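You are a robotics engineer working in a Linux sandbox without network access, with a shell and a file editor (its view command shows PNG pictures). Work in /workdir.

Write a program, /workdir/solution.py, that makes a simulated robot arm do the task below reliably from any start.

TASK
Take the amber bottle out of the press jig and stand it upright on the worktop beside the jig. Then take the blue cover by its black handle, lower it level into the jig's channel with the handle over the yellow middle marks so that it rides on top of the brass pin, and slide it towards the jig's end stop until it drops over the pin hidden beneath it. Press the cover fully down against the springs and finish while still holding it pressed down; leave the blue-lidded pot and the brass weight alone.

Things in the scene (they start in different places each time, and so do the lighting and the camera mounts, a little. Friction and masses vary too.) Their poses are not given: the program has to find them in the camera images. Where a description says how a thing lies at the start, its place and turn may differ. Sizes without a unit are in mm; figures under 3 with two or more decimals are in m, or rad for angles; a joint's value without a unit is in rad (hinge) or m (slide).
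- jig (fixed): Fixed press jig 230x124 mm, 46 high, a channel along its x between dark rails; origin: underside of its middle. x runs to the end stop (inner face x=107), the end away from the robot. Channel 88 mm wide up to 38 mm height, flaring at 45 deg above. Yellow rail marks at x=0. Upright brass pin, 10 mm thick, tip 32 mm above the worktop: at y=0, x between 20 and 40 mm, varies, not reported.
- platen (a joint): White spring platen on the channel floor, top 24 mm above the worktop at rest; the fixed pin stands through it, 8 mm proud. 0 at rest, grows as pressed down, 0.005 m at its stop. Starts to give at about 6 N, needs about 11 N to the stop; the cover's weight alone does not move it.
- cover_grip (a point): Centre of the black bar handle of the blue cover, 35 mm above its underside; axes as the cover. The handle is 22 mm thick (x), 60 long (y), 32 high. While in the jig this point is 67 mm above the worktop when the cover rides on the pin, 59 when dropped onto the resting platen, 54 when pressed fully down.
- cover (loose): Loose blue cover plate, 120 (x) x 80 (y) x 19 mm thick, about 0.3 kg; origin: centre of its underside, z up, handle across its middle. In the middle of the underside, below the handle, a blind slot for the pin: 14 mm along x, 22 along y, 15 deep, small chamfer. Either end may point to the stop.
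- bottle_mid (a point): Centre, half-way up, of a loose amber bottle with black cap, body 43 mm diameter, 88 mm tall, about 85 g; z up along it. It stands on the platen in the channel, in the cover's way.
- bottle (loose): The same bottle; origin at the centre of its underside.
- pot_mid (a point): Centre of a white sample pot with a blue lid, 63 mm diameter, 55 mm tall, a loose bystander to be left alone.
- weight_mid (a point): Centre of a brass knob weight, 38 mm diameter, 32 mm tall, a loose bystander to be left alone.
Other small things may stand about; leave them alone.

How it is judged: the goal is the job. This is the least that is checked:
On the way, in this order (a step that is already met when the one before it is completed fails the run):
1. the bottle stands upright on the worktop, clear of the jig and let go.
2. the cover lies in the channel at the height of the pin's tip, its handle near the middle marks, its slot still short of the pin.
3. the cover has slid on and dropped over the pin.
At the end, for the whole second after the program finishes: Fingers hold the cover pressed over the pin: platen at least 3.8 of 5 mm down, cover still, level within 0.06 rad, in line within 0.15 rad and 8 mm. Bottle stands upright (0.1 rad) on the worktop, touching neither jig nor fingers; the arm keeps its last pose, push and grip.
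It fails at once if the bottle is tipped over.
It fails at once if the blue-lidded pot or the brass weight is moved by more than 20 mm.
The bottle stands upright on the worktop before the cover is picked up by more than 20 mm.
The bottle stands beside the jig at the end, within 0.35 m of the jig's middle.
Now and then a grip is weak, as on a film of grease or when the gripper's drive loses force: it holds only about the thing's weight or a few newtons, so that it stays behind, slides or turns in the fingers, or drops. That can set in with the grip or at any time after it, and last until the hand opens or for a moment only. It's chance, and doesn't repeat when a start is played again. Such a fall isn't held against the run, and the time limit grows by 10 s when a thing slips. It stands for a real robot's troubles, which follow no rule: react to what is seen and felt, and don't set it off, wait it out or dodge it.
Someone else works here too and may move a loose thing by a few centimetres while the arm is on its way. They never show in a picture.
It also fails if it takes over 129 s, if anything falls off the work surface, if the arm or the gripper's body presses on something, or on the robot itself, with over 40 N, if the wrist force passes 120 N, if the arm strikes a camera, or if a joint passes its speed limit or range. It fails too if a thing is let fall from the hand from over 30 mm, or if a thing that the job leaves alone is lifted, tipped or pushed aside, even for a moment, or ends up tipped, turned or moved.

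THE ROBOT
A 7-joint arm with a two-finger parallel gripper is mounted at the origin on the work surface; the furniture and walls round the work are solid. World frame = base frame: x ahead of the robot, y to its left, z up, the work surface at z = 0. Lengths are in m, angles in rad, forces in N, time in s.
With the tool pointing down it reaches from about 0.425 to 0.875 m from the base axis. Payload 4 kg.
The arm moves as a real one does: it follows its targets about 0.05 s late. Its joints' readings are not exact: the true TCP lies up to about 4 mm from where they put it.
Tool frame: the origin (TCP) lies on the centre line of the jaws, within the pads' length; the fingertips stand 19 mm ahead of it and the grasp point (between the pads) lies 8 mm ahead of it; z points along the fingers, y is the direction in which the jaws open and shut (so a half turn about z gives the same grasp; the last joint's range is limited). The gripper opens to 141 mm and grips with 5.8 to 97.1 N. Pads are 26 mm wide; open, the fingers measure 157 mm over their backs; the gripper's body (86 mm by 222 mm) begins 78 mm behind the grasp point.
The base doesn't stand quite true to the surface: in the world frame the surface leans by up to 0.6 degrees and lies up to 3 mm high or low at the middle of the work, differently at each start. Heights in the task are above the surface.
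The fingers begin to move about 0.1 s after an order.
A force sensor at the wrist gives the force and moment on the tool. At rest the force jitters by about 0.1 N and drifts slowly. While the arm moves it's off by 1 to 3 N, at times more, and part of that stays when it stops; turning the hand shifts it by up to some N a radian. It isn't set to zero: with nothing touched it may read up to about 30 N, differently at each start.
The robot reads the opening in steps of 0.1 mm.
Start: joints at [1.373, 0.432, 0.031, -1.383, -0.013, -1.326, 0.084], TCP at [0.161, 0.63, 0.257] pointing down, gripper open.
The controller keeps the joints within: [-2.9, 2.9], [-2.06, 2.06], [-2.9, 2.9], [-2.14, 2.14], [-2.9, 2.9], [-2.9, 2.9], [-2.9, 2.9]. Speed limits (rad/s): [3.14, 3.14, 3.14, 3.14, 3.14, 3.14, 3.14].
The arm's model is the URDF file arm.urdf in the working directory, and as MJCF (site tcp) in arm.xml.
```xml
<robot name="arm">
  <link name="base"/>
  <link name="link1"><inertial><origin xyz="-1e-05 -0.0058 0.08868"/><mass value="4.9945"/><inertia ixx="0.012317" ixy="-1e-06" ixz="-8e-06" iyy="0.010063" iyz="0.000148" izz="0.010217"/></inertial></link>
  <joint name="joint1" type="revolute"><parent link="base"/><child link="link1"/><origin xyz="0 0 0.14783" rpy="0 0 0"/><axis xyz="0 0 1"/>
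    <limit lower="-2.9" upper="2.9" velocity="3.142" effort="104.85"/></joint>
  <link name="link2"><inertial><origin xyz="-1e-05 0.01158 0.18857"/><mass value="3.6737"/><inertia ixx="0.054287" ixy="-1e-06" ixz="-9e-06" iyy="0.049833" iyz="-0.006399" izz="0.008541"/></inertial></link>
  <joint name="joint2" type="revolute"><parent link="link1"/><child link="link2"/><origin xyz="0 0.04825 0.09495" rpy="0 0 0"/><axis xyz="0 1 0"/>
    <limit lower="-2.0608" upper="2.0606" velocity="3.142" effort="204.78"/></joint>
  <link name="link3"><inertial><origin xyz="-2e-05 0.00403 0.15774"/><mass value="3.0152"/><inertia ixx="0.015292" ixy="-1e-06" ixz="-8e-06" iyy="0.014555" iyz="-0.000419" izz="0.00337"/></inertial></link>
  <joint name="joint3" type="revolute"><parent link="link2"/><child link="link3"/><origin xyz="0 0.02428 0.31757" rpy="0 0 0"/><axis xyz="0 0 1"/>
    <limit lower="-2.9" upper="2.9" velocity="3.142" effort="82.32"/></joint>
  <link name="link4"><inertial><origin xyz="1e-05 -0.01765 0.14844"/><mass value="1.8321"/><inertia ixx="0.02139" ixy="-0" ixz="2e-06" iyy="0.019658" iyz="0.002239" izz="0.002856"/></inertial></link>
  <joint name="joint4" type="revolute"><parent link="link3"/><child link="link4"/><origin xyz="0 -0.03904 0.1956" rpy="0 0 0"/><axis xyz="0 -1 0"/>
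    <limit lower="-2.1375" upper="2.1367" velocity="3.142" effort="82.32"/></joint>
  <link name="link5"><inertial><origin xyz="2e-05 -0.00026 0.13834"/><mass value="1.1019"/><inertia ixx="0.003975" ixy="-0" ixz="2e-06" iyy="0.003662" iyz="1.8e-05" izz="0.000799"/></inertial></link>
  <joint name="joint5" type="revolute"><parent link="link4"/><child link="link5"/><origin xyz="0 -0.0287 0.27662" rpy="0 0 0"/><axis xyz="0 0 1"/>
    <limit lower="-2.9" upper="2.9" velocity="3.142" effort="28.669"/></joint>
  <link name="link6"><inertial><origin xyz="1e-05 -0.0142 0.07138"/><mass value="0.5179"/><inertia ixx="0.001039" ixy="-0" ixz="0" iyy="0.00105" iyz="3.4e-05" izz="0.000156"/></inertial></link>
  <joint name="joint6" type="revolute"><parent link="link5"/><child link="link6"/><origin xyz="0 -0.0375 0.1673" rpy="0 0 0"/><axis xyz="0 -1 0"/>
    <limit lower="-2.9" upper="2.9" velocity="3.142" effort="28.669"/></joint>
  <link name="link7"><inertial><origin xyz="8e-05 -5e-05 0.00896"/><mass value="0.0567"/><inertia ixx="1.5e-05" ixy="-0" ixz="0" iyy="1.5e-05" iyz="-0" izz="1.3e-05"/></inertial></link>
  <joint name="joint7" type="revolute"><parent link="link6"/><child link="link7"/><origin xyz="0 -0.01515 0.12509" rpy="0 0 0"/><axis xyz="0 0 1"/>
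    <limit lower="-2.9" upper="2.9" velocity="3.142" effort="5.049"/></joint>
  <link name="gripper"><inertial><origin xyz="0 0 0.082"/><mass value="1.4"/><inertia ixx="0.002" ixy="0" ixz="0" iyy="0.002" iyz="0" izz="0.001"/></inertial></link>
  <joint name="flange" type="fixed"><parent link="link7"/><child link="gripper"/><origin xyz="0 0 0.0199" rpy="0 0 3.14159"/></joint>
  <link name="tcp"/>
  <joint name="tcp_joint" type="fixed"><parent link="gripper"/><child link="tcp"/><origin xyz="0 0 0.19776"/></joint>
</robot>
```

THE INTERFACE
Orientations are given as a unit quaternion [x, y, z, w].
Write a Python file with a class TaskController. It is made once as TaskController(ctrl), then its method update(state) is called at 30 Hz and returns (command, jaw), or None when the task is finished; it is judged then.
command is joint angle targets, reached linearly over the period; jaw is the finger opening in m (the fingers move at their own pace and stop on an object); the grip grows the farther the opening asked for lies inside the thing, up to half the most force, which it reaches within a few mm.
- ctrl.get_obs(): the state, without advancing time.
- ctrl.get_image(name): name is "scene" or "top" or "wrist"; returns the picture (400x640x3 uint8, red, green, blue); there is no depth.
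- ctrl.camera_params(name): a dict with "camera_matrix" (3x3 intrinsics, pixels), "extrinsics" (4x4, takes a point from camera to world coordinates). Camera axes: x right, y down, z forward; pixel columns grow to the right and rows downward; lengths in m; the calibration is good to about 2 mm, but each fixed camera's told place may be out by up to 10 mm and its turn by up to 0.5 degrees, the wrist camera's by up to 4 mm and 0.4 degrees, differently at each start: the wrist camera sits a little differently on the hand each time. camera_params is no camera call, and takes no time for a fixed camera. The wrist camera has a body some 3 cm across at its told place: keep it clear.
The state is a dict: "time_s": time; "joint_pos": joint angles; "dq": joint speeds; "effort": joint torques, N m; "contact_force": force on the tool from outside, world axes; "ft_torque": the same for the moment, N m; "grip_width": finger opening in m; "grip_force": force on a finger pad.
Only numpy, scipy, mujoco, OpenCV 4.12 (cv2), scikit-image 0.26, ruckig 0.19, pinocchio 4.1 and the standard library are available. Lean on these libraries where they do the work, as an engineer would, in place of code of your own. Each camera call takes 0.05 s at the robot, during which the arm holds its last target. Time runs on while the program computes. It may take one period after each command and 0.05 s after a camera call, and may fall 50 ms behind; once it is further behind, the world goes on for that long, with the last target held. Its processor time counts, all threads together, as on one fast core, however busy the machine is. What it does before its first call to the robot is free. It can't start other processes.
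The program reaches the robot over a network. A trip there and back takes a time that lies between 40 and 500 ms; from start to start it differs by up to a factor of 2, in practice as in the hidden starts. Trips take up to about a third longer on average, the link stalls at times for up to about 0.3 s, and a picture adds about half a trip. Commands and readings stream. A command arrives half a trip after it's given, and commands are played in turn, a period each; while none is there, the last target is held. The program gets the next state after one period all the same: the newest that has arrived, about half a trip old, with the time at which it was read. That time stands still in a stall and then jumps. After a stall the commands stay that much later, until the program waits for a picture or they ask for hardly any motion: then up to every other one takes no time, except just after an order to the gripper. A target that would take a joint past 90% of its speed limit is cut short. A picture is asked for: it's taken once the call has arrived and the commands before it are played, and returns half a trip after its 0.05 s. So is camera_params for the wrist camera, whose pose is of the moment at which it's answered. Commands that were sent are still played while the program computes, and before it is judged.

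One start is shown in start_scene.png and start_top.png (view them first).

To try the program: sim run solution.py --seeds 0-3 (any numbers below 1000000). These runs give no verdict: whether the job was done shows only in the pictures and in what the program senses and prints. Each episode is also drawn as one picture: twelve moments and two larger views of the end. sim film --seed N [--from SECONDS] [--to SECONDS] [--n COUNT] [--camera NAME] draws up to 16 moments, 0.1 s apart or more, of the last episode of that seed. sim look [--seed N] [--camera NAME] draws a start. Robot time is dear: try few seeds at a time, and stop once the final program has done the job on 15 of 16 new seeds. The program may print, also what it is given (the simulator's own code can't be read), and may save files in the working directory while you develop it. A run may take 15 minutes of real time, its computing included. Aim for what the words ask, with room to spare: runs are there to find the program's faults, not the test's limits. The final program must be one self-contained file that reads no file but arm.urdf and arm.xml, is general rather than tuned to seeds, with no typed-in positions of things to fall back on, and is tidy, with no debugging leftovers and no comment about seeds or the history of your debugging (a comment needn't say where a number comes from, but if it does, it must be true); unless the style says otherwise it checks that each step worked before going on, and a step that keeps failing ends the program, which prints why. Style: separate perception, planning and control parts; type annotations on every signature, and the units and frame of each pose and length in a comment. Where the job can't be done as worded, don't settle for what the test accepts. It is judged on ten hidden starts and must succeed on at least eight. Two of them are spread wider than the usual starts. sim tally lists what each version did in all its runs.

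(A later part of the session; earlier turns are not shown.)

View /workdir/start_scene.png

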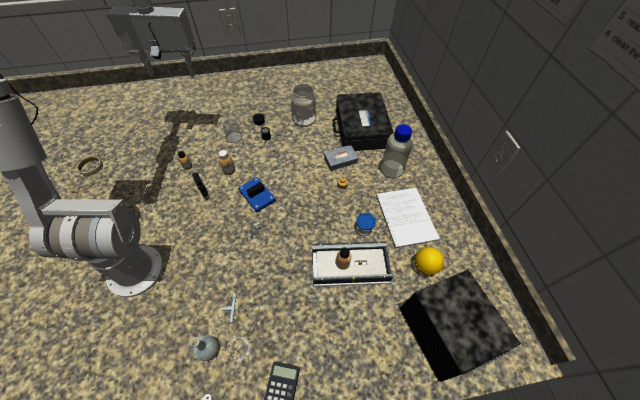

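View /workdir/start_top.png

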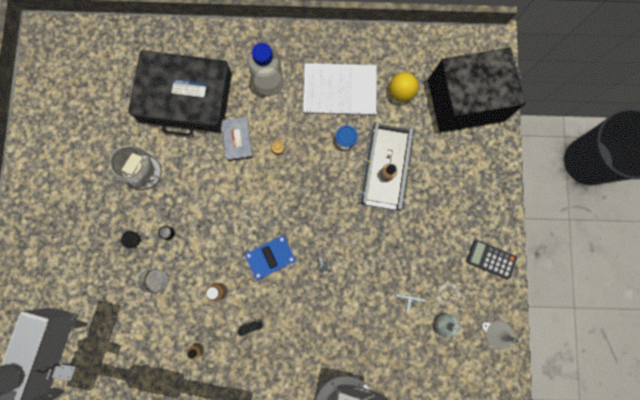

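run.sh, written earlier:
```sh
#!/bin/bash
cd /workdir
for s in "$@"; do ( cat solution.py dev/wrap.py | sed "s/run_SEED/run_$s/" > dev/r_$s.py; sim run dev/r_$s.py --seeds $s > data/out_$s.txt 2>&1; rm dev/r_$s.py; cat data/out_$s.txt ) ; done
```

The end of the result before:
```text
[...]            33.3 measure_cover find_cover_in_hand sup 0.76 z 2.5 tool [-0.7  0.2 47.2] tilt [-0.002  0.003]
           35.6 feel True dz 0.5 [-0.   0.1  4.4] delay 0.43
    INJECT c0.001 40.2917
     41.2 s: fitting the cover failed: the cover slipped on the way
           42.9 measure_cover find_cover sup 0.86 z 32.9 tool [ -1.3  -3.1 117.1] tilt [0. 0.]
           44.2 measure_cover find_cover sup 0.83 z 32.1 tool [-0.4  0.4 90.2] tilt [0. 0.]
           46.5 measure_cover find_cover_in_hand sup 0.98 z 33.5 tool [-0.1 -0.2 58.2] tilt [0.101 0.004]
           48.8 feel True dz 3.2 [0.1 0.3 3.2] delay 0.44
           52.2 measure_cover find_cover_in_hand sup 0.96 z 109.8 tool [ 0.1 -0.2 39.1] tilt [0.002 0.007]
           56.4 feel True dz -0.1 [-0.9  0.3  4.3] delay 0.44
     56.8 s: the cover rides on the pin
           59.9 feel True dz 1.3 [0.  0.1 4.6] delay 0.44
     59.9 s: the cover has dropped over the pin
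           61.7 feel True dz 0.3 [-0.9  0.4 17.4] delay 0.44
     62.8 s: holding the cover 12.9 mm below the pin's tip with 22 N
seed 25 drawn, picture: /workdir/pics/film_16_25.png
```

```bash
cd /workdir; PYTHONPATH=dev python3 - <<'E'
from ed import *
span("    def pick_cover(","    def correct_heights(",'''    def pick_cover(self) -> Steps:
        """Grip the handle with the fingertips down on the plate, which keeps it level."""
        arm = self.arm
        on_worktop = not over_jig(self.jig.pose, self.cover[:3, 3])
        gap = 0.009 if on_worktop else 0.018  # m under the fingertips before they feel their way
        grasp = hand_over(self.cover, COVER_GRIP + gap, arm.hand[3])
        yield from arm.move(at_height(grasp, self.cover[2, 3] + HANDLE_TOP + FINGERTIP + 0.02))
        cover = find_cover((yield from arm.look()), self.jig.pose)
        if cover is not None and np.linalg.norm(cover[:2, 3] - grasp[:2]) > 0.006:
            self.cover = cover
            raise StepFailed("the cover has been moved")
        if not on_worktop:
            yield from arm.set_jaw(HANDLE_WIDTH + 0.025)
        yield from arm.descend(grasp)
        cover = yield from self.cover_between_fingers(COVER_GRIP + gap)
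        if cover is None or np.linalg.norm(cover[:2, 3] - grasp[:2]) > 0.006:
            raise StepFailed("the handle is not between the fingers")
        yield from arm.set_jaw(HANDLE_WIDTH + 0.004)
        arm.tare()
        expected = self.cover[2, 3] + COVER_GRIP
        if not (yield from arm.feel_down(expected, 0.01, TOUCH_FORCE)):
            raise StepFailed("the fingertips did not meet the cover")
        if on_worktop:
            self.correct_heights(arm.hand[2] - expected)
            self.cover_home = self.cover
        arm.aim(at_height(arm.hand, arm.hand[2] + 0.001))
        yield from self.grip(HANDLE_WIDTH)

    def lay_cover_flat(self) -> Steps:
        """Lift a cover that has fallen against the jig and put it back on the worktop."""
        arm = self.arm
        self.report("the cover leans on the jig, laying it flat")
        grasp = hand_over(self.cover @ frame(0, 0, HANDLE_TOP - 0.012), GRASP_POINT, arm.hand[3])
        arm.jaw = HANDLE_WIDTH + 0.03
        yield from arm.move(at_height(grasp, arm.hand[2]))
        yield from arm.settle(0.004)
        yield from arm.descend(at_height(grasp, grasp[2] + 0.02))
        yield from arm.feel_down(grasp[2], 0.001, TOUCH_FORCE + 1)
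        yield from self.grip(HANDLE_WIDTH)
        yield from self.take_cover_home()

    def take_cover_home(self) -> Steps:
        """Put the held cover back where it last lay flat."""
        arm = self.arm
        yield from self.rise(TRAVEL_HEIGHT - 0.04)
        self.cover = self.cover_home
        home = at_height(hand_over(self.cover, 0, arm.hand[3]), arm.hand[2])
        yield from arm.move(home, 0.3, round_base=True)
        yield from self.set_cover_down()

''')
rep('''        yield from self.pick_cover()
        yield from self.carry_cover()
        yield from self.line_up_cover()
''','''        yield from self.see_cover()
        if self.cover[2, 2] < np.cos(0.15):
            yield from self.lay_cover_flat()
            yield from self.see_cover()
        yield from self.pick_cover()
        yield from self.carry_cover()
        lead = yield from self.line_up_cover()
''')
rep("self.slide_over_pin(riding)","self.slide_over_pin(riding, lead)")
rep('''following it if it has been moved."""
        arm = self.arm
''','''following it if it has been moved."""
        arm = self.arm
        yield from self.rise(CARRY_HEIGHT)
        arm.jaw = 0.104  # the fingers stay within the plate's outline
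''')
span("    def line_up_cover(","    def lower_on_to_pin",'''    def line_up_cover(self) -> Generator[None, None, float]:
        """Centre the cover over the channel; returns its lead on the TCP, m, along jig x."""
        arm, jig = self.arm, self.jig.pose
        cover = yield from self.cover_between_fingers(COVER_GRIP)
        if (cover is None or cover[2, 2] < np.cos(0.04)
                or arm.tool[2, 3] - cover[2, 3] > COVER_GRIP + 0.004):
            if arm.holds_firmly(HANDLE_WIDTH):
                yield from self.take_cover_home()
            raise StepFailed("the cover did not sit square in the fingers")
        lead, side = (cover[:3, 3] - arm.tool[:3, 3]) @ jig[:3, :2]
        goal = np.r_[transform(jig, [-lead, -side, LOW_CARRY_HEIGHT]), arm.hand[3]]
        yield from arm.move(goal, 0.1)
        yield from arm.settle(0.002)
        return lead

''')
rep('''riding: float) -> Steps:
        """Slide towards the end stop, bearing lightly on the pin, until the cover drops."""''','''riding: float, lead: float) -> Steps:
        """Slide towards the end stop, bearing lightly on the pin, until the cover drops.

        riding and lead, m, are as returned by lower_on_to_pin and line_up_cover.
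        """''')
rep("        for x in stops:","        for x in stops - lead:")
rep("TRIES = 4","TRIES = 5")
E
(INJ=c0.085 dev/run.sh 12 >/dev/null &  dev/run.sh 16 >/dev/null & dev/run.sh 20 >/dev/null & wait); cat data/out_{12,16,20}.txt | grep -v "measure_jig\|measure_pin\|measure_bott\|^1 run"
```

```bash
cd /workdir; sed -n '/^# Control/,$p' solution.py
```

```text
seed 12: stopped at 129.01 s: out of time (129.01 s, 2.49 s of it while the program computed)
  peaks (forces smoothed over 0.04 s; joint_speed as a share of its limit): {'wrist_N': 10.37, 'joint_speed': 0.6}
  printed:
           25.5 feel True dz 0.5 [-0.1 -0.   3. ] delay 0.57
     28.3 s: the bottle stands beside the jig
           31.6 measure_cover find_cover sup 0.96 z 3.7 tool [ -2.8   2.2 148.6] tilt [0. 0.]
           33.5 measure_cover find_cover sup 0.94 z 3.7 tool [-0.7  0.9 89.8] tilt [0. 0.]
           35.4 measure_cover find_cover_in_hand sup 0.77 z 4.2 tool [ 0.2  0.4 46.4] tilt [ 0.    -0.012]
           38.7 feel True dz -0.6 [-0.6  0.   3.1] delay 0.57
    INJECT c0.085 44.3
     45.4 s: fitting the cover failed: the cover slipped on the way
           54.3 measure_cover find_cover sup 0.66 z -74.9 tool [-23.3  20.8 226.6] tilt [0. 0.]
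           54.3 measure_cover find_cover sup 0.26 z 61.2 tool [-3.2  0.8 90.4] tilt [-0.048 -0.973]
           54.3 measure_cover find_cover sup 0.73 z 9.6 tool [  2.1   2.3 142.1] tilt [0.011 0.589]
           54.3 measure_cover find_cover sup 0.21 z 74.2 tool [-21.6   0.5  77.4] tilt [-0.179 -0.963]
           54.3 measure_cover find_cover sup 0.53 z 43.5 tool [  5.3  -0.8 108.1] tilt [-0.104 -0.903]
           54.3 measure_cover find_cover sup 0.49 z 49.6 tool [ -4.8  -2.  102.1] tilt [ 0.144 -0.819]
           60.6 measure_cover find_cover sup 0.68 z -68.9 tool [-27.3  16.5 220.6] tilt [0. 0.]
           60.6 measure_cover find_cover sup 0.66 z 46.0 tool [ -7.5  -1.6 105.7] tilt [-0.077 -0.987]
           60.6 measure_cover find_cover sup 0.75 z 14.0 tool [ -1.1   3.2 137.6] tilt [0.017 0.579]
           60.6 measure_cover find_cover sup 0.19 z 75.7 tool [-22.  -1.  76.] tilt [ 0.022 -0.989]
           60.6 measure_cover find_cover sup 0.25 z 64.8 tool [-10.    2.   86.9] tilt [ 0.088 -0.981]
           60.6 measure_cover find_cover sup 0.43 z 52.2 tool [-4.1  0.5 99.5] tilt [-0.04  -0.962]
           66.7 measure_cover find_cover sup 0.64 z -68.7 tool [-26.  -29.7 220.3] tilt [0. 0.]
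           66.7 measure_cover find_cover sup 0.67 z 46.2 tool [ -5.9  -0.8 105.5] tilt [-0.067 -0.986]
           66.7 measure_cover find_cover sup 0.68 z 42.5 tool [  8.5   3.4 109.1] tilt [-0.04   0.669]
           66.7 measure_cover find_cover sup 0.26 z 86.7 tool [-18.4   8.1  65. ] tilt [-0.016 -0.98 ]
           66.7 measure_cover find_cover sup 0.31 z 67.9 tool [-3.6 -0.4 83.7] tilt [ 0.064 -0.936]
           66.7 measure_cover find_cover sup 0.52 z 32.5 tool [  0.8  -0.9 119.1] tilt [ 0.122 -0.855]
           72.6 measure_cover find_cover sup 0.67 z -69.8 tool [-26.7 -19.6 221.4] tilt [0. 0.]
           72.6 measure_cover find_cover sup 0.24 z 65.2 tool [-7.3  0.9 86.4] tilt [-0.09  -0.988]
           72.6 measure_cover find_cover sup 0.69 z 29.6 tool [  4.2   1.6 122. ] tilt [-0.04   0.631]
           72.6 measure_cover find_cover sup 0.26 z 73.3 tool [-24.3  -3.1  78.3] tilt [ 0.06  -0.977]
           72.6 measure_cover find_cover sup 0.27 z 64.7 tool [-6.2 -0.4 86.9] tilt [ 0.076 -0.992]
           72.6 measure_cover find_cover sup 0.52 z 48.7 tool [ -4.    0.1 102.9] tilt [ 0.014 -0.925]
     76.9 s: fitting the cover failed: the cover is not to be seen lying handle up
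           79.4 measure_cover find_cover sup 0.68 z -70.1 tool [-26.8 -18.4 221.7] tilt [0. 0.]
           79.4 measure_cover find_cover sup 0.24 z 68.8 tool [-6.1  1.9 82.8] tilt [-0.093 -0.989]
           79.4 measure_cover find_cover sup 0.71 z 30.5 tool [  4.7   5.9 121.1] tilt [-0.006  0.635]
           79.4 measure_cover find_cover sup 0.19 z 67.7 tool [-25.1  -0.9  84. ] tilt [-0.159 -0.974]
           79.4 measure_cover find_cover sup 0.28 z 73.0 tool [-3.5 -0.8 78.7] tilt [ 0.078 -0.945]
           79.4 measure_cover find_cover sup 0.50 z 46.1 tool [ -2.2   0.5 105.5] tilt [-0.018 -0.955]
           85.5 measure_cover find_cover sup 0.71 z -69.0 tool [-26.7 -16.5 220.7] tilt [0. 0.]
           85.5 measure_cover find_cover sup 0.23 z 62.3 tool [-6.8 -0.4 89.4] tilt [ 0.042 -0.974]
           85.5 measure_cover find_cover sup 0.70 z 30.3 tool [  4.2   3.7 121.4] tilt [-0.026  0.632]
           85.5 measure_cover find_cover sup 0.21 z 94.0 tool [-21.7   3.8  57.6] tilt [-0.082 -0.988]
           85.5 measure_cover find_cover sup 0.36 z 58.9 tool [-5.1 -0.6 92.7] tilt [ 0.036 -0.958]
           85.5 measure_cover find_cover sup 0.65 z 67.2 tool [15.   5.9 84.4] tilt [0.003 0.727]
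           91.2 measure_cover find_cover sup 0.69 z -70.2 tool [-26.8  17.1 221.9] tilt [0. 0.]
           91.2 measure_cover find_cover sup 0.54 z 46.4 tool [ -6.   -1.  105.3] tilt [-0.066 -0.984]
           91.2 measure_cover find_cover sup 0.71 z 19.8 tool [  1.5   4.4 131.9] tilt [-0.001  0.602]
           91.2 measure_cover find_cover sup 0.22 z 80.6 tool [-25.6  -0.9  71. ] tilt [-0.237 -0.962]
           91.2 measure_cover find_cover sup 0.21 z 68.1 tool [-7.5 -0.6 83.6] tilt [ 0.071 -0.988]
           91.2 measure_cover find_cover sup 0.35 z 60.5 tool [-3.8  1.3 91.2] tilt [-0.068 -0.972]
           97.2 measure_cover find_cover sup 0.65 z -69.8 tool [-26.9  18.  221.5] tilt [0. 0.]
           97.2 measure_cover find_cover sup 0.33 z 65.2 tool [-4.7 -1.4 86.5] tilt [ 0.054 -0.975]
           97.2 measure_cover find_cover sup 0.71 z 21.7 tool [  1.6   5.  130. ] tilt [-0.     0.606]
           97.2 measure_cover find_cover sup 0.25 z 60.0 tool [-29.5   5.6  91.6] tilt [ 0.123 -0.981]
           97.2 measure_cover find_cover sup 0.29 z 58.6 tool [-11.8   2.3  93. ] tilt [ 0.084 -0.996]
           97.2 measure_cover find_cover sup 1.00 z 45.0 tool [ -2.4  -0.2 106.7] tilt [-0.017 -0.959]
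           104.0 measure_cover find_cover sup 0.68 z -70.5 tool [-27.2 -10.9 222.1] tilt [0. 0.]
           104.0 measure_cover find_cover sup 0.24 z 62.5 tool [-5.6  1.6 89.2] tilt [-0.079 -0.984]
           104.0 measure_cover find_cover sup 0.70 z 19.6 tool [  1.1   4.4 132.1] tilt [-0.012  0.6  ]
           104.0 measure_cover find_cover sup 0.26 z 81.5 tool [-21.5   5.   70.1] tilt [-0.099 -0.968]
           104.0 measure_cover find_cover sup 0.48 z 50.9 tool [ -3.9   0.  100.8] tilt [ 0.011 -0.961]
           104.0 measure_cover find_cover sup 0.46 z 47.1 tool [ -8.   -1.2 104.5] tilt [-0.084 -0.99 ]
    107.5 s: fitting the cover failed: the cover is not to be seen lying handle up
           110.0 measure_cover find_cover sup 0.66 z -69.4 tool [-26.6 -25.  221.1] tilt [0. 0.]
           110.0 measure_cover find_cover sup 0.33 z 66.2 tool [-4.4 -1.6 85.5] tilt [ 0.058 -0.983]
           110.0 measure_cover find_cover sup 0.74 z 38.7 tool [  6.9 -10.4 112.9] tilt [-0.043  0.655]
           110.0 measure_cover find_cover sup 0.21 z 91.2 tool [-17.6   5.9  60.4] tilt [-0.099 -0.969]
           110.0 measure_cover find_cover sup 0.66 z 45.6 tool [ -5.1   0.8 106. ] tilt [ 0.024 -0.981]
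           110.0 measure_cover find_cover sup 1.00 z 44.9 tool [ -2.1  -0.2 106.8] tilt [-0.016 -0.959]
           116.3 measure_cover find_cover sup 0.66 z -71.1 tool [-27.2 -20.6 222.7] tilt [0. 0.]
           116.3 measure_cover find_cover sup 0.28 z 71.7 tool [-4.4 -1.6 79.9] tilt [ 0.074 -0.989]
           116.3 measure_cover find_cover sup 0.68 z 21.6 tool [  1.8   3.1 130. ] tilt [-0.024  0.607]
           116.3 measure_cover find_cover sup 0.31 z 89.7 tool [-18.8   4.8  62. ] tilt [-0.157 -0.957]
           116.3 measure_cover find_cover sup 0.37 z 54.8 tool [-4.6 -0.4 96.9] tilt [ 0.019 -0.967]
           116.3 measure_cover find_cover sup 0.33 z 60.4 tool [-5.4  1.  91.2] tilt [-0.052 -0.946]
           122.3 measure_cover find_cover sup 0.69 z -70.4 tool [-26.6 -16.6 222.1] tilt [0. 0.]
           122.3 measure_cover find_cover sup 0.22 z 60.0 tool [-7.3  0.4 91.6] tilt [-0.087 -0.986]
           122.3 measure_cover find_cover sup 0.75 z 0.8 tool [ -4.2  -1.  150.8] tilt [-0.036  0.537]
           122.3 measure_cover find_cover sup 0.28 z 64.2 tool [-28.6  -2.   87.5] tilt [ 0.062 -0.979]
           122.3 measure_cover find_cover sup 0.31 z 76.4 tool [-5.7 -1.1 75.2] tilt [ 0.074 -0.965]
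           122.3 measure_cover find_cover sup 0.29 z 72.1 tool [-6.8  1.7 79.6] tilt [-0.068 -0.953]
           128.4 measure_cover find_cover sup 0.67 z -70.1 tool [-27.5  17.4 221.8] tilt [0. 0.]
           128.4 measure_cover find_cover sup 0.43 z 56.2 tool [-4.3  0.2 95.5] tilt [-0.051 -0.968]
           128.4 measure_cover find_cover sup 0.57 z 48.7 tool [  9.3  -2.  103. ] tilt [-0.348  0.622]
           128.4 measure_cover find_cover sup 0.26 z 74.8 tool [-25.2  -3.7  76.9] tilt [ 0.07  -0.975]
           128.4 measure_cover find_cover sup 0.31 z 57.4 tool [-5.5 -1.3 94.3] tilt [ 0.027 -0.96 ]
           128.4 measure_cover find_cover sup 0.61 z 85.1 tool [19.9  0.3 66.5] tilt [-0.038  0.765]
seed 12 drawn, picture: /workdir/pics/film_19_12.png
seed 16: ran (58.25 s, 0.33 s of it while the program computed)
  peaks (forces smoothed over 0.04 s; joint_speed as a share of its limit): {'wrist_N': 21.68, 'joint_speed': 0.62}; upsets: ['cover was moved 20 mm at 3.1 s']
  printed:
           24.3 feel True dz 1.2 [ 0.  -0.1  3.5] delay 0.53
     27.0 s: the bottle stands beside the jig
           30.7 measure_cover find_cover sup 1.00 z 5.3 tool [ 23.  -10.6 148. ] tilt [0. 0.]
           32.5 measure_cover find_cover sup 0.93 z 5.3 tool [ -0.1  -0.3 147.3] tilt [0. 0.]
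           34.2 measure_cover find_cover sup 0.96 z 5.7 tool [ 0.3 -0.1 89.6] tilt [0. 0.]
           36.2 measure_cover find_cover_in_hand sup 0.77 z 6.0 tool [ 0.4 -0.1 46.2] tilt [-0.004 -0.003]
           39.3 feel True dz -0.2 [-0.3  0.3  3.4] delay 0.53
           44.2 measure_cover find_cover_in_hand sup 0.96 z 68.5 tool [ 0.9  0.  37.3] tilt [0.001 0.001]
           48.3 feel True dz -2.0 [-0.6  0.3  4.7] delay 0.53
     48.8 s: the cover rides on the pin
           53.5 feel True dz 0.1 [-0.9  0.2  4.8] delay 0.53
     53.5 s: the cover has dropped over the pin
           55.4 feel True dz -0.0 [-1.3  0.5 17. ] delay 0.53
     56.6 s: holding the cover 13.1 mm below the pin's tip with 25 N
seed 16 drawn, picture: /workdir/pics/film_20_16.png
seed 20: ran (55.27 s, 0.4 s of it while the program computed)
  peaks (forces smoothed over 0.04 s; joint_speed as a share of its limit): {'wrist_N': 22.37, 'joint_speed': 0.6}; upsets: ['cover was moved 26 mm at 2.7 s']
  printed:
           22.6 feel True dz -1.8 [-0.2  0.1  3.3] delay 0.40
     25.0 s: the bottle stands beside the jig
           27.9 measure_cover find_cover sup 0.86 z 0.8 tool [-26.1 -24.5 151. ] tilt [0. 0.]
           29.5 measure_cover find_cover sup 0.95 z 1.3 tool [ -1.5  -1.2 150.6] tilt [0. 0.]
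           31.1 measure_cover find_cover sup 0.94 z 1.3 tool [ 0.5 -0.2 89.9] tilt [0. 0.]
           32.8 measure_cover find_cover_in_hand sup 0.77 z 1.3 tool [ 0.4 -0.  46.9] tilt [ 0.001 -0.009]
           35.4 feel True dz -0.5 [-0.4  0.2  4. ] delay 0.40
           42.8 measure_cover find_cover_in_hand sup 0.93 z 112.9 tool [ 0.3  0.3 38.4] tilt [-0.003  0.006]
           46.8 feel True dz -0.7 [-0.6  0.1  4.7] delay 0.40
     47.2 s: the cover rides on the pin
           51.1 feel True dz 0.2 [-0.9 -0.1  4.8] delay 0.40
     51.1 s: the cover has dropped over the pin
           52.6 feel True dz -0.0 [-2.1  0.7 17. ] delay 0.40
     53.7 s: holding the cover 13.1 mm below the pin's tip with 23 N
seed 20 drawn, picture: /workdir/pics/film_18_20.png
```

```text
# Control
# ======================================================================================

JAW_OPEN = 0.141  # m
SQUEEZE = 0.008  # m by which the opening asked for lies inside a gripped thing
FIRM_GRIP = 32.0  # N; a sound grip gives about 48


class Arm:
    """The robot behind its slow link: motions as generators, and what it senses."""

    def __init__(self, ctrl: Any) -> None:
        self.kinematics = Kinematics()
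        self.ctrl = ctrl
        self.forces: deque[Array] = deque(maxlen=6)  # N, world axes
        self.grips: deque[float] = deque(maxlen=3)  # N
        self.places: deque[Array] = deque(maxlen=6)  # TCP, m, world
        self.force_zero = np.zeros(3)
        self.delay = 0.6  # s from an order to news of its effect
        self.state: dict[str, Any] = {"time_s": -np.inf}
        wrist = ctrl.camera_params("wrist")
        self.sense(ctrl.get_obs())
        self.intrinsics = np.array(wrist["camera_matrix"])
        self.camera = np.linalg.inv(self.tool) @ wrist["extrinsics"]  # in the tool frame
        self.picture_times: list[float] = []  # s
        self.joints = np.array(self.state["joint_pos"])  # commanded
        self.hand = np.r_[self.tool[:3, 3], heading(self.tool)]  # commanded
        self.jaw = JAW_OPEN

    def sense(self, state: dict[str, Any]) -> None:
        """Take in the newest reading."""
        if state["time_s"] > self.time:
            self.state = state
            self.tool = self.kinematics.forward(np.array(state["joint_pos"]))  # measured, world
            self.forces.append(np.array(state["contact_force"]))
            self.grips.append(state["grip_force"])
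            self.places.append(self.tool[:3, 3])

    @property
    def time(self) -> float:
        return self.state["time_s"]

    @property
    def force(self) -> Array:
        """Force on the tool since the last tare, N, world axes."""
        return np.mean(list(self.forces)[-3:], axis=0) - self.force_zero

    def tare(self) -> None:
        self.force_zero = np.mean(self.forces, axis=0)

    def holds(self, width: float) -> bool:
        """Whether the fingers rest on something of that width, m."""
        return abs(self.state["grip_width"] - width) < 0.004

    def holds_firmly(self, width: float) -> bool:
        return self.holds(width) and max(self.grips) > FIRM_GRIP

    def bumped(self) -> bool:
        return bool(self.force[2] > 10.0)

    def picture(self, name: str) -> Array:
        """Take a picture; the time this takes also tells how slow the link is."""
        asked = self.ctrl.get_obs()["time_s"]
        image = self.ctrl.get_image(name)
        self.sense(self.ctrl.get_obs())
        self.picture_times.append(self.time - asked)
        self.delay = float(np.clip(np.median(self.picture_times), 0.35, 0.9))
        return image

    def fixed_view(self, name: str) -> View:
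        camera = self.ctrl.camera_params(name)
        return View(self.picture(name), np.array(camera["camera_matrix"]),
                    np.array(camera["extrinsics"]))

    def look(self) -> Generator[None, None, View]:
        """A wrist picture taken with the arm at rest."""
        for _ in range(3):
            yield from self.settle(0.005)
            before = self.tool[:3, 3]
            image = self.picture("wrist")
            if np.linalg.norm(self.tool[:3, 3] - before) < 0.001:
                break
        return View(image[:WRIST_CLEAR_ROWS], self.intrinsics, self.tool @ self.camera)

    def wait(self, seconds: float) -> Steps:
        for _ in range(round(seconds / PERIOD)):
            yield

    def settle(self, tolerance: float, stop: Optional[Callable[[], bool]] = None) -> Steps:
        """Give the arm time to come to rest within a tolerance (m) of its target."""
        for _ in range(round((self.delay + 1.5) / PERIOD)):
            there = (np.linalg.norm(self.tool[:3, 3] - self.hand[:3]) < tolerance
                     and abs(wrap(heading(self.tool) - self.hand[3])) < 0.01
                     and np.ptp(self.places, axis=0).max() < 0.0003)
            if there or (stop and stop()):
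                return
            yield

    def aim(self, hand: Hand) -> None:
        """Make a nearby Hand the target."""
        self.joints, self.hand = self.kinematics.inverse(hand, self.joints), hand

    def move(self, goal: Hand, speed: float = 0.25, round_base: bool = False,
             stop: Optional[Callable[[], bool]] = None) -> Generator[None, None, bool]:
        """Move to a Hand at a peak speed, m/s; False if stop() broke the motion off."""
        path = plan_path(self.kinematics, self.joints, self.hand, goal, speed, round_base)
        for hand, joints in path:
            stride = hand - self.hand
            self.hand, self.joints = hand, joints
            yield
            if stop and stop():
                while np.abs(stride).max() > 0.0005:
                    stride *= 0.7
                    self.aim(self.hand + stride)
                    yield
                return False
        return True

    def descend(self, goal: Hand) -> Steps:
        """Move down to a Hand through space that should be free."""
        self.tare()
        if (yield from self.move(goal, 0.09, stop=self.bumped)):
            yield from self.settle(0.004, self.bumped)
        if self.bumped() or self.hand[2] > goal[2] + 0.001:
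            raise StepFailed("the fingers met something on the way down")

    def feel_down(self, expected: float, beyond: float, force: float,
                  stop: Optional[Callable[[], bool]] = None,
                  relief: float = 0.008) -> Generator[None, None, bool]:
        """Sink until a force (N) is met; False if it never is, or if stop() says so.

        Contact is expected with the TCP at world height `expected`, m, and sought for
        `beyond` (m) below that. The pace bounds the travel before news of contact arrives;
        the target then comes back towards the TCP by at most `relief`, m.
        """
        patience = round((self.delay + 0.3) / PERIOD)
        while patience and not (stop and stop()):
            if self.force[2] > force:
                self.aim(at_height(self.hand, min(self.tool[2, 3], self.hand[2] + relief)))
                return True
            overrun = 0.007 if self.hand[2] > expected + 0.004 else 0.002
            self.aim(at_height(self.hand, max(expected - beyond,
                                              self.hand[2] - overrun * PERIOD / self.delay)))
            patience -= int(self.hand[2] <= expected - beyond)
            yield
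        return False

    def set_jaw(self, opening: float) -> Steps:
        """Ask for an opening, m, and wait until the fingers have stopped."""
        self.jaw = opening
        yield from self.wait(self.delay + 0.15)
        width, since = np.inf, self.time
        for _ in range(round(2.5 / PERIOD)):
            if abs(self.state["grip_width"] - width) > 0.0003:
                width, since = self.state["grip_width"], self.time
            if abs(width - opening) < 0.002 or self.time - since > 0.3:
                return
            yield


# ======================================================================================
# The job
# ======================================================================================

TRIES = 5
TRAVEL_HEIGHT = 0.22  # m, TCP over the worktop: clear of the taller things standing about
SURVEY_HEIGHT = 0.155  # m, TCP over the worktop: the fingers clear the bottle in the jig
CARRY_HEIGHT = 0.145  # m, TCP over the worktop: the cover clears the bottle on the worktop
BOTTLE_GRIP = BOTTLE_HEIGHT / 2 - GRASP_POINT  # m, TCP over the bottle's underside
BOTTLE_WIDTH = 0.042  # m, opening with the bottle gripped
COVER_GRIP = COVER_THICKNESS + FINGERTIP  # m, TCP over the cover's underside, tips on the plate
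LOW_CARRY_HEIGHT = RAIL_TOP + 0.014 + COVER_GRIP  # m, TCP over the worktop: cover clears the rails
TOUCH_FORCE = 3.0  # N
PRESS_FORCE = 17.0  # N, well over the springs' 11
PRESSED_DEPTH = PIN_TOP - PLATEN_TOP + PLATEN_TRAVEL  # m below riding on the pin


class Job:
    """The steps of the task, each checked before the next, and their recovery."""

    jig: Jig
    clutter: Array  # taken cells of the worktop map
    bottle: Array  # underside centre, m, world, as last known
    cover: Frame  # in the world, as last known
    cover_home: Frame  # in the world, where it last lay flat on the worktop

    def __init__(self, arm: Arm) -> None:
        self.arm = arm

    @property
    def worktop(self) -> float:
        """World height of the worktop at the jig, m."""
        return self.jig.pose[2, 3]

    def report(self, news: str) -> None:
        print(f"{self.arm.time:5.1f} s: {news}")

    def run(self) -> Steps:
        rough = yield from self.persist("looking round", self.look_round)
        yield from self.persist("measuring the jig", lambda: self.survey_jig(rough))
        yield from self.persist("clearing the bottle", self.clear_bottle)
        yield from self.persist("fitting the cover", self.fit_cover)

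    def persist(self, name: str, step: Callable[[], Steps]) -> Steps:
        """Run a step, again if it fails, and give up if it keeps failing."""
        for _ in range(TRIES):
            try:
                return (yield from step())
            except StepFailed as failure:
                self.report(f"{name} failed: {failure}")
        raise StepFailed(f"{name} failed {TRIES} times")

    def rise(self, height: float) -> Steps:
        """Move straight up to a height over the worktop, m, if below it."""
        if self.arm.hand[2] < self.worktop + height - 0.008:
            yield from self.arm.move(at_height(self.arm.hand, self.worktop + height))

    def grip(self, width: float) -> Steps:
        """Close on a supported thing of that width, m, anew if the grip comes out weak."""
        for _ in range(TRIES):
            yield from self.arm.set_jaw(width - SQUEEZE)
            if self.arm.holds_firmly(width):
                return
            missed = not self.arm.holds(width)
            yield from self.arm.set_jaw(width + (0.04 if missed else 0.012))
            if missed:
                raise StepFailed("the fingers closed on the wrong width")
            self.report("the grip was weak, gripping again")
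        raise StepFailed("the grip stays weak")

    # ---- Finding things ----

    def look_round(self) -> Generator[None, None, Frame]:
        """Map the worktop with the fixed cameras; returns the rough jig frame."""
        yield
        top, side = self.arm.fixed_view("top"), self.arm.fixed_view("scene")
        covers = [pose for view in (top, side) if (pose := spot_cover(view, 0.0)) is not None]
        if not covers:
            raise StepFailed("the cover is not to be seen")
        self.cover = self.cover_home = covers[0]
        self.clutter = map_clutter(top, side)
        return spot_jig(top)

    def survey_jig(self, rough: Frame) -> Steps:
        """Measure the jig from two sides.

        The wrist camera's mounting error turns with the hand, so it drops out of the mean
        of the two results, and half their difference corrects the camera from here on.
        """
        arm = self.arm
        bearing = np.arctan2(rough[1, 3], rough[0, 3])
        middle = np.clip(heading(rough), bearing - 0.9, bearing + 0.9)
        poses, pins = [], []
        for yaw in (middle + np.pi / 2, middle - np.pi / 2):
            above = np.r_[rough[:2, 3], SURVEY_HEIGHT, yaw]
            if np.linalg.norm(above[:2] - arm.hand[:2]) > 0.05:
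                yield from arm.move(at_height(above, TRAVEL_HEIGHT), 0.6, round_base=True)
            yield from arm.move(above)
            view = yield from arm.look()
            poses.append(measure_jig(view, rough))
            pins.append(measure_pin(view, poses[-1]))
            self.clutter |= map_bystanders(view)
        first, second = (pose[:3, 3] for pose in poses)
        if np.linalg.norm(first - second) > 0.025:
            raise StepFailed("the two views of the jig disagree")
        arm.camera[:3, 3] += arm.tool[:3, :3].T @ ((first - second) / 2 * [1, 1, 0])
        pins = [x for x in pins if x is not None]
        self.jig = Jig(frame(*(first + second) / 2, np.mean([heading(pose) for pose in poses])),
                       float(np.mean(pins)) if pins else None)
        self.bottle = self.jig.pose[:3, 3]

    # ---- The bottle ----

    def clear_bottle(self) -> Steps:
        yield from self.see_bottle()
        if not self.bottle_is_clear():
            stand = choose_stand(self.jig.pose, self.bottle, self.cover, self.clutter)
            yield from self.pick_bottle()
            yield from self.arm.move(np.r_[stand[:2], self.arm.hand[2:]])
            yield from self.set_bottle_down(self.worktop)
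            yield from self.see_bottle()
            if not self.bottle_is_clear():
                raise StepFailed("the bottle is still at the jig")
        self.report("the bottle stands beside the jig")

    def bottle_is_clear(self) -> bool:
        return not over_jig(self.jig.pose, self.bottle, BOTTLE_RADIUS + 0.012)

    def see_bottle(self) -> Steps:
        """Find the standing bottle from above: from here, else from where it last stood."""
        arm = self.arm
        yield from self.rise(SURVEY_HEIGHT)
        for place in (arm.hand[:2], self.bottle[:2]):
            if np.linalg.norm(place - arm.hand[:2]) > 0.001:
                yield from arm.move(np.r_[place, arm.hand[2:]])
            bottle = find_bottle((yield from arm.look()), self.jig.pose, place, 0.12)
            if bottle is not None:
                self.bottle = bottle
                return
        raise StepFailed("the bottle is not to be seen standing upright")

    def pick_bottle(self) -> Steps:
        """Grip the bottle round its middle and lift it just above the rails."""
        arm = self.arm
        upright = frame(*self.bottle, heading(self.jig.pose))
        grasp = hand_over(upright, BOTTLE_GRIP, arm.hand[3])
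        arm.jaw = JAW_OPEN
        yield from arm.move(at_height(grasp, arm.hand[2]))
        yield from self.see_bottle()
        if np.linalg.norm(self.bottle[:2] - grasp[:2]) > 0.006:
            raise StepFailed("the bottle has been moved")
        grasp[:2] = self.bottle[:2]
        yield from arm.descend(grasp)
        if not (yield from self.bottle_between_fingers()):
            raise StepFailed("the bottle is not between the fingers")
        yield from self.grip(BOTTLE_WIDTH)
        yield from arm.move(at_height(grasp, self.worktop + RAIL_TOP + 0.012 + BOTTLE_GRIP), 0.1)
        if not ((yield from self.bottle_between_fingers()) and arm.holds_firmly(BOTTLE_WIDTH)):
            yield from self.set_bottle_down(self.bottle[2])
            raise StepFailed("the bottle slipped in the fingers")

    def bottle_between_fingers(self) -> Generator[None, None, bool]:
        view = yield from self.arm.look()
        expected = transform(self.arm.tool, [0, 0, BOTTLE_GRIP])
        bottle = measure_bottle(view, expected, 0.2)
        return bottle is not None and bool(np.linalg.norm(bottle - expected) < 0.006)

    def set_bottle_down(self, floor: float) -> Steps:
        """Lower the bottle on to a floor at that world height, m, and let go."""
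        arm = self.arm

        def gone() -> bool:
            return arm.state["grip_width"] < arm.jaw + 0.0005

        yield from arm.settle(0.005)
        arm.tare()
        if not gone():
            yield from arm.move(at_height(arm.hand, floor + BOTTLE_GRIP + 0.022), 0.1)
            yield from arm.settle(0.004, arm.bumped)
            if not arm.bumped():
                arm.tare()
            landed = yield from arm.feel_down(floor + BOTTLE_GRIP, 0.008, TOUCH_FORCE, gone)
            if not landed:
                self.report("the bottle was not felt to land")
        yield from arm.set_jaw(BOTTLE_WIDTH + 0.035)

    # ---- The cover ----

    def fit_cover(self) -> Steps:
        arm = self.arm
        if arm.holds(HANDLE_WIDTH):
            yield from self.set_cover_down()
        yield from self.see_cover()
        if self.cover[2, 2] < np.cos(0.15):
            yield from self.lay_cover_flat()
            yield from self.see_cover()
        yield from self.pick_cover()
        yield from self.carry_cover()
        lead = yield from self.line_up_cover()
        riding = yield from self.lower_on_to_pin()
        yield from self.slide_over_pin(riding, lead)
        yield from self.press(riding)

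    def cover_lost(self) -> bool:
        return self.arm.state["grip_width"] < HANDLE_WIDTH - 0.004

    def see_cover(self) -> Steps:
        """Find the cover and end up over its handle, following it if it has been moved."""
        arm = self.arm
        yield from self.rise(CARRY_HEIGHT)
        arm.jaw = 0.104  # the fingers stay within the plate's outline
        for _ in range(TRIES):
            above = at_height(hand_over(self.cover, 0, arm.hand[3]), self.worktop + CARRY_HEIGHT)
            yield from arm.move(above, 0.45, round_base=True)
            cover = find_cover((yield from arm.look()), self.jig.pose)
            if cover is None:
                yield from self.search_cover()
                continue
            self.cover = cover
            if np.linalg.norm(cover[:2, 3] - above[:2]) < 0.025:
                return
        raise StepFailed("the cover is not to be seen lying handle up")

    def search_cover(self) -> Steps:
        """Look for the cover over a wider area."""
        arm = self.arm
        yield from self.rise(0.30)
        for view in ((yield from arm.look()), arm.fixed_view("scene"), arm.fixed_view("top")):
            cover = spot_cover(view, self.worktop)
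            if cover is not None:
                self.cover = cover
                return

    def cover_between_fingers(self, drop: float) -> Generator[None, None, Optional[Frame]]:
        """The cover's frame in the world, if its underside is about `drop` (m) under the TCP."""
        view = yield from self.arm.look()
        expected = frame(*transform(self.arm.tool, [0, 0, drop]),
                         heading(self.arm.tool) + np.pi / 2)
        return find_cover_in_hand(view, self.jig.pose, expected)

    def pick_cover(self) -> Steps:
        """Grip the handle with the fingertips down on the plate, which keeps it level."""
        arm = self.arm
        on_worktop = not over_jig(self.jig.pose, self.cover[:3, 3])
        gap = 0.009 if on_worktop else 0.018  # m under the fingertips before they feel their way
        grasp = hand_over(self.cover, COVER_GRIP + gap, arm.hand[3])
        yield from arm.move(at_height(grasp, self.cover[2, 3] + HANDLE_TOP + FINGERTIP + 0.02))
        cover = find_cover((yield from arm.look()), self.jig.pose)
        if cover is not None and np.linalg.norm(cover[:2, 3] - grasp[:2]) > 0.006:
            self.cover = cover
            raise StepFailed("the cover has been moved")
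        if not on_worktop:
            yield from arm.set_jaw(HANDLE_WIDTH + 0.025)
        yield from arm.descend(grasp)
        cover = yield from self.cover_between_fingers(COVER_GRIP + gap)
        if cover is None or np.linalg.norm(cover[:2, 3] - grasp[:2]) > 0.006:
            raise StepFailed("the handle is not between the fingers")
        yield from arm.set_jaw(HANDLE_WIDTH + 0.004)
        arm.tare()
        expected = self.cover[2, 3] + COVER_GRIP
        if not (yield from arm.feel_down(expected, 0.01, TOUCH_FORCE)):
            raise StepFailed("the fingertips did not meet the cover")
        if on_worktop:
            self.correct_heights(arm.hand[2] - expected)
            self.cover_home = self.cover
        arm.aim(at_height(arm.hand, arm.hand[2] + 0.001))
        yield from self.grip(HANDLE_WIDTH)

    def lay_cover_flat(self) -> Steps:
        """Lift a cover that has fallen against the jig and put it back on the worktop."""
        arm = self.arm
        self.report("the cover leans on the jig, laying it flat")
        grasp = hand_over(self.cover @ frame(0, 0, HANDLE_TOP - 0.012), GRASP_POINT, arm.hand[3])
        arm.jaw = HANDLE_WIDTH + 0.03
        yield from arm.move(at_height(grasp, arm.hand[2]))
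        yield from arm.settle(0.004)
        yield from arm.descend(at_height(grasp, grasp[2] + 0.02))
        yield from arm.feel_down(grasp[2], 0.001, TOUCH_FORCE + 1)
        yield from self.grip(HANDLE_WIDTH)
        yield from self.take_cover_home()

    def take_cover_home(self) -> Steps:
        """Put the held cover back where it last lay flat."""
        arm = self.arm
        yield from self.rise(TRAVEL_HEIGHT - 0.04)
        self.cover = self.cover_home
        home = at_height(hand_over(self.cover, 0, arm.hand[3]), arm.hand[2])
        yield from arm.move(home, 0.3, round_base=True)
        yield from self.set_cover_down()

    def correct_heights(self, error: float) -> None:
        """Allow for things being felt that much higher, m, than the wrist camera saw them."""
        self.arm.camera[2, 3] -= error
        self.jig.pose[2, 3] += error
        self.cover[2, 3] += error

    def set_cover_down(self) -> Steps:
        """Put the cover down on whatever is under it, to take a fresh grip."""
        arm = self.arm
        floor = self.worktop + (PIN_TOP if over_jig(self.jig.pose, arm.hand[:3]) else 0.0)
        if arm.hand[2] > floor + COVER_GRIP + 0.015:
            near = min(arm.hand[2], floor + COVER_GRIP + 0.035)
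            yield from arm.move(at_height(arm.hand, near), 0.12, stop=self.cover_lost)
            yield from arm.settle(0.004)
            arm.tare()
            yield from arm.feel_down(floor + COVER_GRIP, 0.008, TOUCH_FORCE, self.cover_lost)
        yield from arm.set_jaw(HANDLE_WIDTH + 0.03)

    def carry_cover(self) -> Steps:
        """Bring the cover over the middle marks, as low as the way allows."""
        arm, jig = self.arm, self.jig.pose
        low = self.cover is self.cover_home and way_is_clear(jig, self.cover, self.bottle,
                                                             self.clutter)
        above = hand_over(jig, LOW_CARRY_HEIGHT if low else CARRY_HEIGHT, arm.hand[3])
        yield from arm.move(at_height(arm.hand, above[2]), 0.15)
        yield from arm.wait(arm.delay / 2)
        if not arm.holds_firmly(HANDLE_WIDTH):
            raise StepFailed("the cover slipped as it was lifted")
        if (yield from arm.move(above, 0.22, round_base=True, stop=self.cover_lost)):
            yield from arm.settle(0.006, self.cover_lost)
        self.cover = frame(*arm.tool[:2, 3], self.worktop, heading(arm.tool) + np.pi / 2)
        if not arm.holds_firmly(HANDLE_WIDTH):
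            raise StepFailed("the cover slipped on the way")

    def line_up_cover(self) -> Generator[None, None, float]:
        """Centre the cover over the channel; returns its lead on the TCP, m, along jig x."""
        arm, jig = self.arm, self.jig.pose
        cover = yield from self.cover_between_fingers(COVER_GRIP)
        if (cover is None or cover[2, 2] < np.cos(0.04)
                or arm.tool[2, 3] - cover[2, 3] > COVER_GRIP + 0.004):
            if arm.holds_firmly(HANDLE_WIDTH):
                yield from self.take_cover_home()
            raise StepFailed("the cover did not sit square in the fingers")
        lead, side = (cover[:3, 3] - arm.tool[:3, 3]) @ jig[:3, :2]
        goal = np.r_[transform(jig, [-lead, -side, LOW_CARRY_HEIGHT]), arm.hand[3]]
        yield from arm.move(goal, 0.1)
        yield from arm.settle(0.002)
        return lead

    def lower_on_to_pin(self) -> Generator[None, None, float]:
        """Lower the cover until it rides on the pin; returns the TCP's world height, m."""
        arm = self.arm
        expected = self.worktop + PIN_TOP + COVER_GRIP
        arm.tare()
        landed = yield from arm.feel_down(expected, 0.012, TOUCH_FORCE + 1, self.cover_lost)
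        if not landed or abs(arm.hand[2] - expected) > 0.005:
            raise StepFailed("the cover did not come to rest at the height of the pin")
        yield from arm.wait(arm.delay)
        self.report("the cover rides on the pin")
        return arm.hand[2]

    def slide_over_pin(self, riding: float, lead: float) -> Steps:
        """Slide towards the end stop, bearing lightly on the pin, until the cover drops.

        riding and lead, m, are as returned by lower_on_to_pin and line_up_cover.
        """
        arm, jig = self.arm, self.jig
        if jig.pin_x is None:
            stops = np.linspace(*PIN_X_RANGE, 7)
        else:
            stops = jig.pin_x + np.array([0, 0.003, -0.003, 0.006, -0.006])
        for x in stops - lead:
            goal = np.r_[transform(jig.pose, [x, local(jig.pose, arm.hand[:3])[1], 0])[:2],
                         riding, arm.hand[3]]
            yield from arm.move(goal, 0.025)
            yield from arm.wait(arm.delay)
            if self.cover_lost() or np.linalg.norm(arm.force[:2]) > 25.0:
                raise StepFailed("the cover did not slide freely")
            platen = riding - (PIN_TOP - PLATEN_TOP)
            yield from arm.feel_down(platen, 0.003, TOUCH_FORCE + 1.5, relief=0.002)
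            if arm.tool[2, 3] < platen + 0.003:
                self.report("the cover has dropped over the pin")
                return
        raise StepFailed("the cover did not drop over the pin")

    def press(self, riding: float) -> Steps:
        """Press the platen on to its stop and make sure that it stays there."""
        arm = self.arm
        bottom = riding - PRESSED_DEPTH
        for _ in range(TRIES):
            if not arm.holds_firmly(HANDLE_WIDTH):
                self.report("the grip has weakened, gripping again")
                yield from arm.set_jaw(HANDLE_WIDTH + 0.012)
                yield from self.grip(HANDLE_WIDTH)
            yield from arm.feel_down(bottom, 0.012, PRESS_FORCE, relief=0.001)
            yield from arm.wait(arm.delay + 0.7)
            depth = riding - arm.tool[2, 3]
            if (arm.force[2] > PRESS_FORCE - 2 and depth > PRESSED_DEPTH - 0.001
                    and arm.holds_firmly(HANDLE_WIDTH)):
                self.report(f"holding the cover {1000 * depth:.1f} mm below the pin's tip"
                            f" with {arm.force[2]:.0f} N")
                return
        raise StepFailed("the cover does not stay down on the platen's stop")


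class TaskController:
    """Entry point: advances the job by one control period per call."""

    def __init__(self, ctrl: Any) -> None:
        cv2.setNumThreads(1)
        self.arm = Arm(ctrl)
        self.job = Job(self.arm)
        self.steps = self.job.run()

    def update(self, state: dict[str, Any]) -> Optional[tuple[Array, float]]:
        """Joint targets (rad) and finger opening (m), or None when the job is over."""
        self.arm.sense(state)
        try:
            next(self.steps)
        except StopIteration:
            return None
        except StepFailed as failure:
            print(f"Giving up: {failure}.")
            return None
        return self.arm.joints, self.arm.jaw
```

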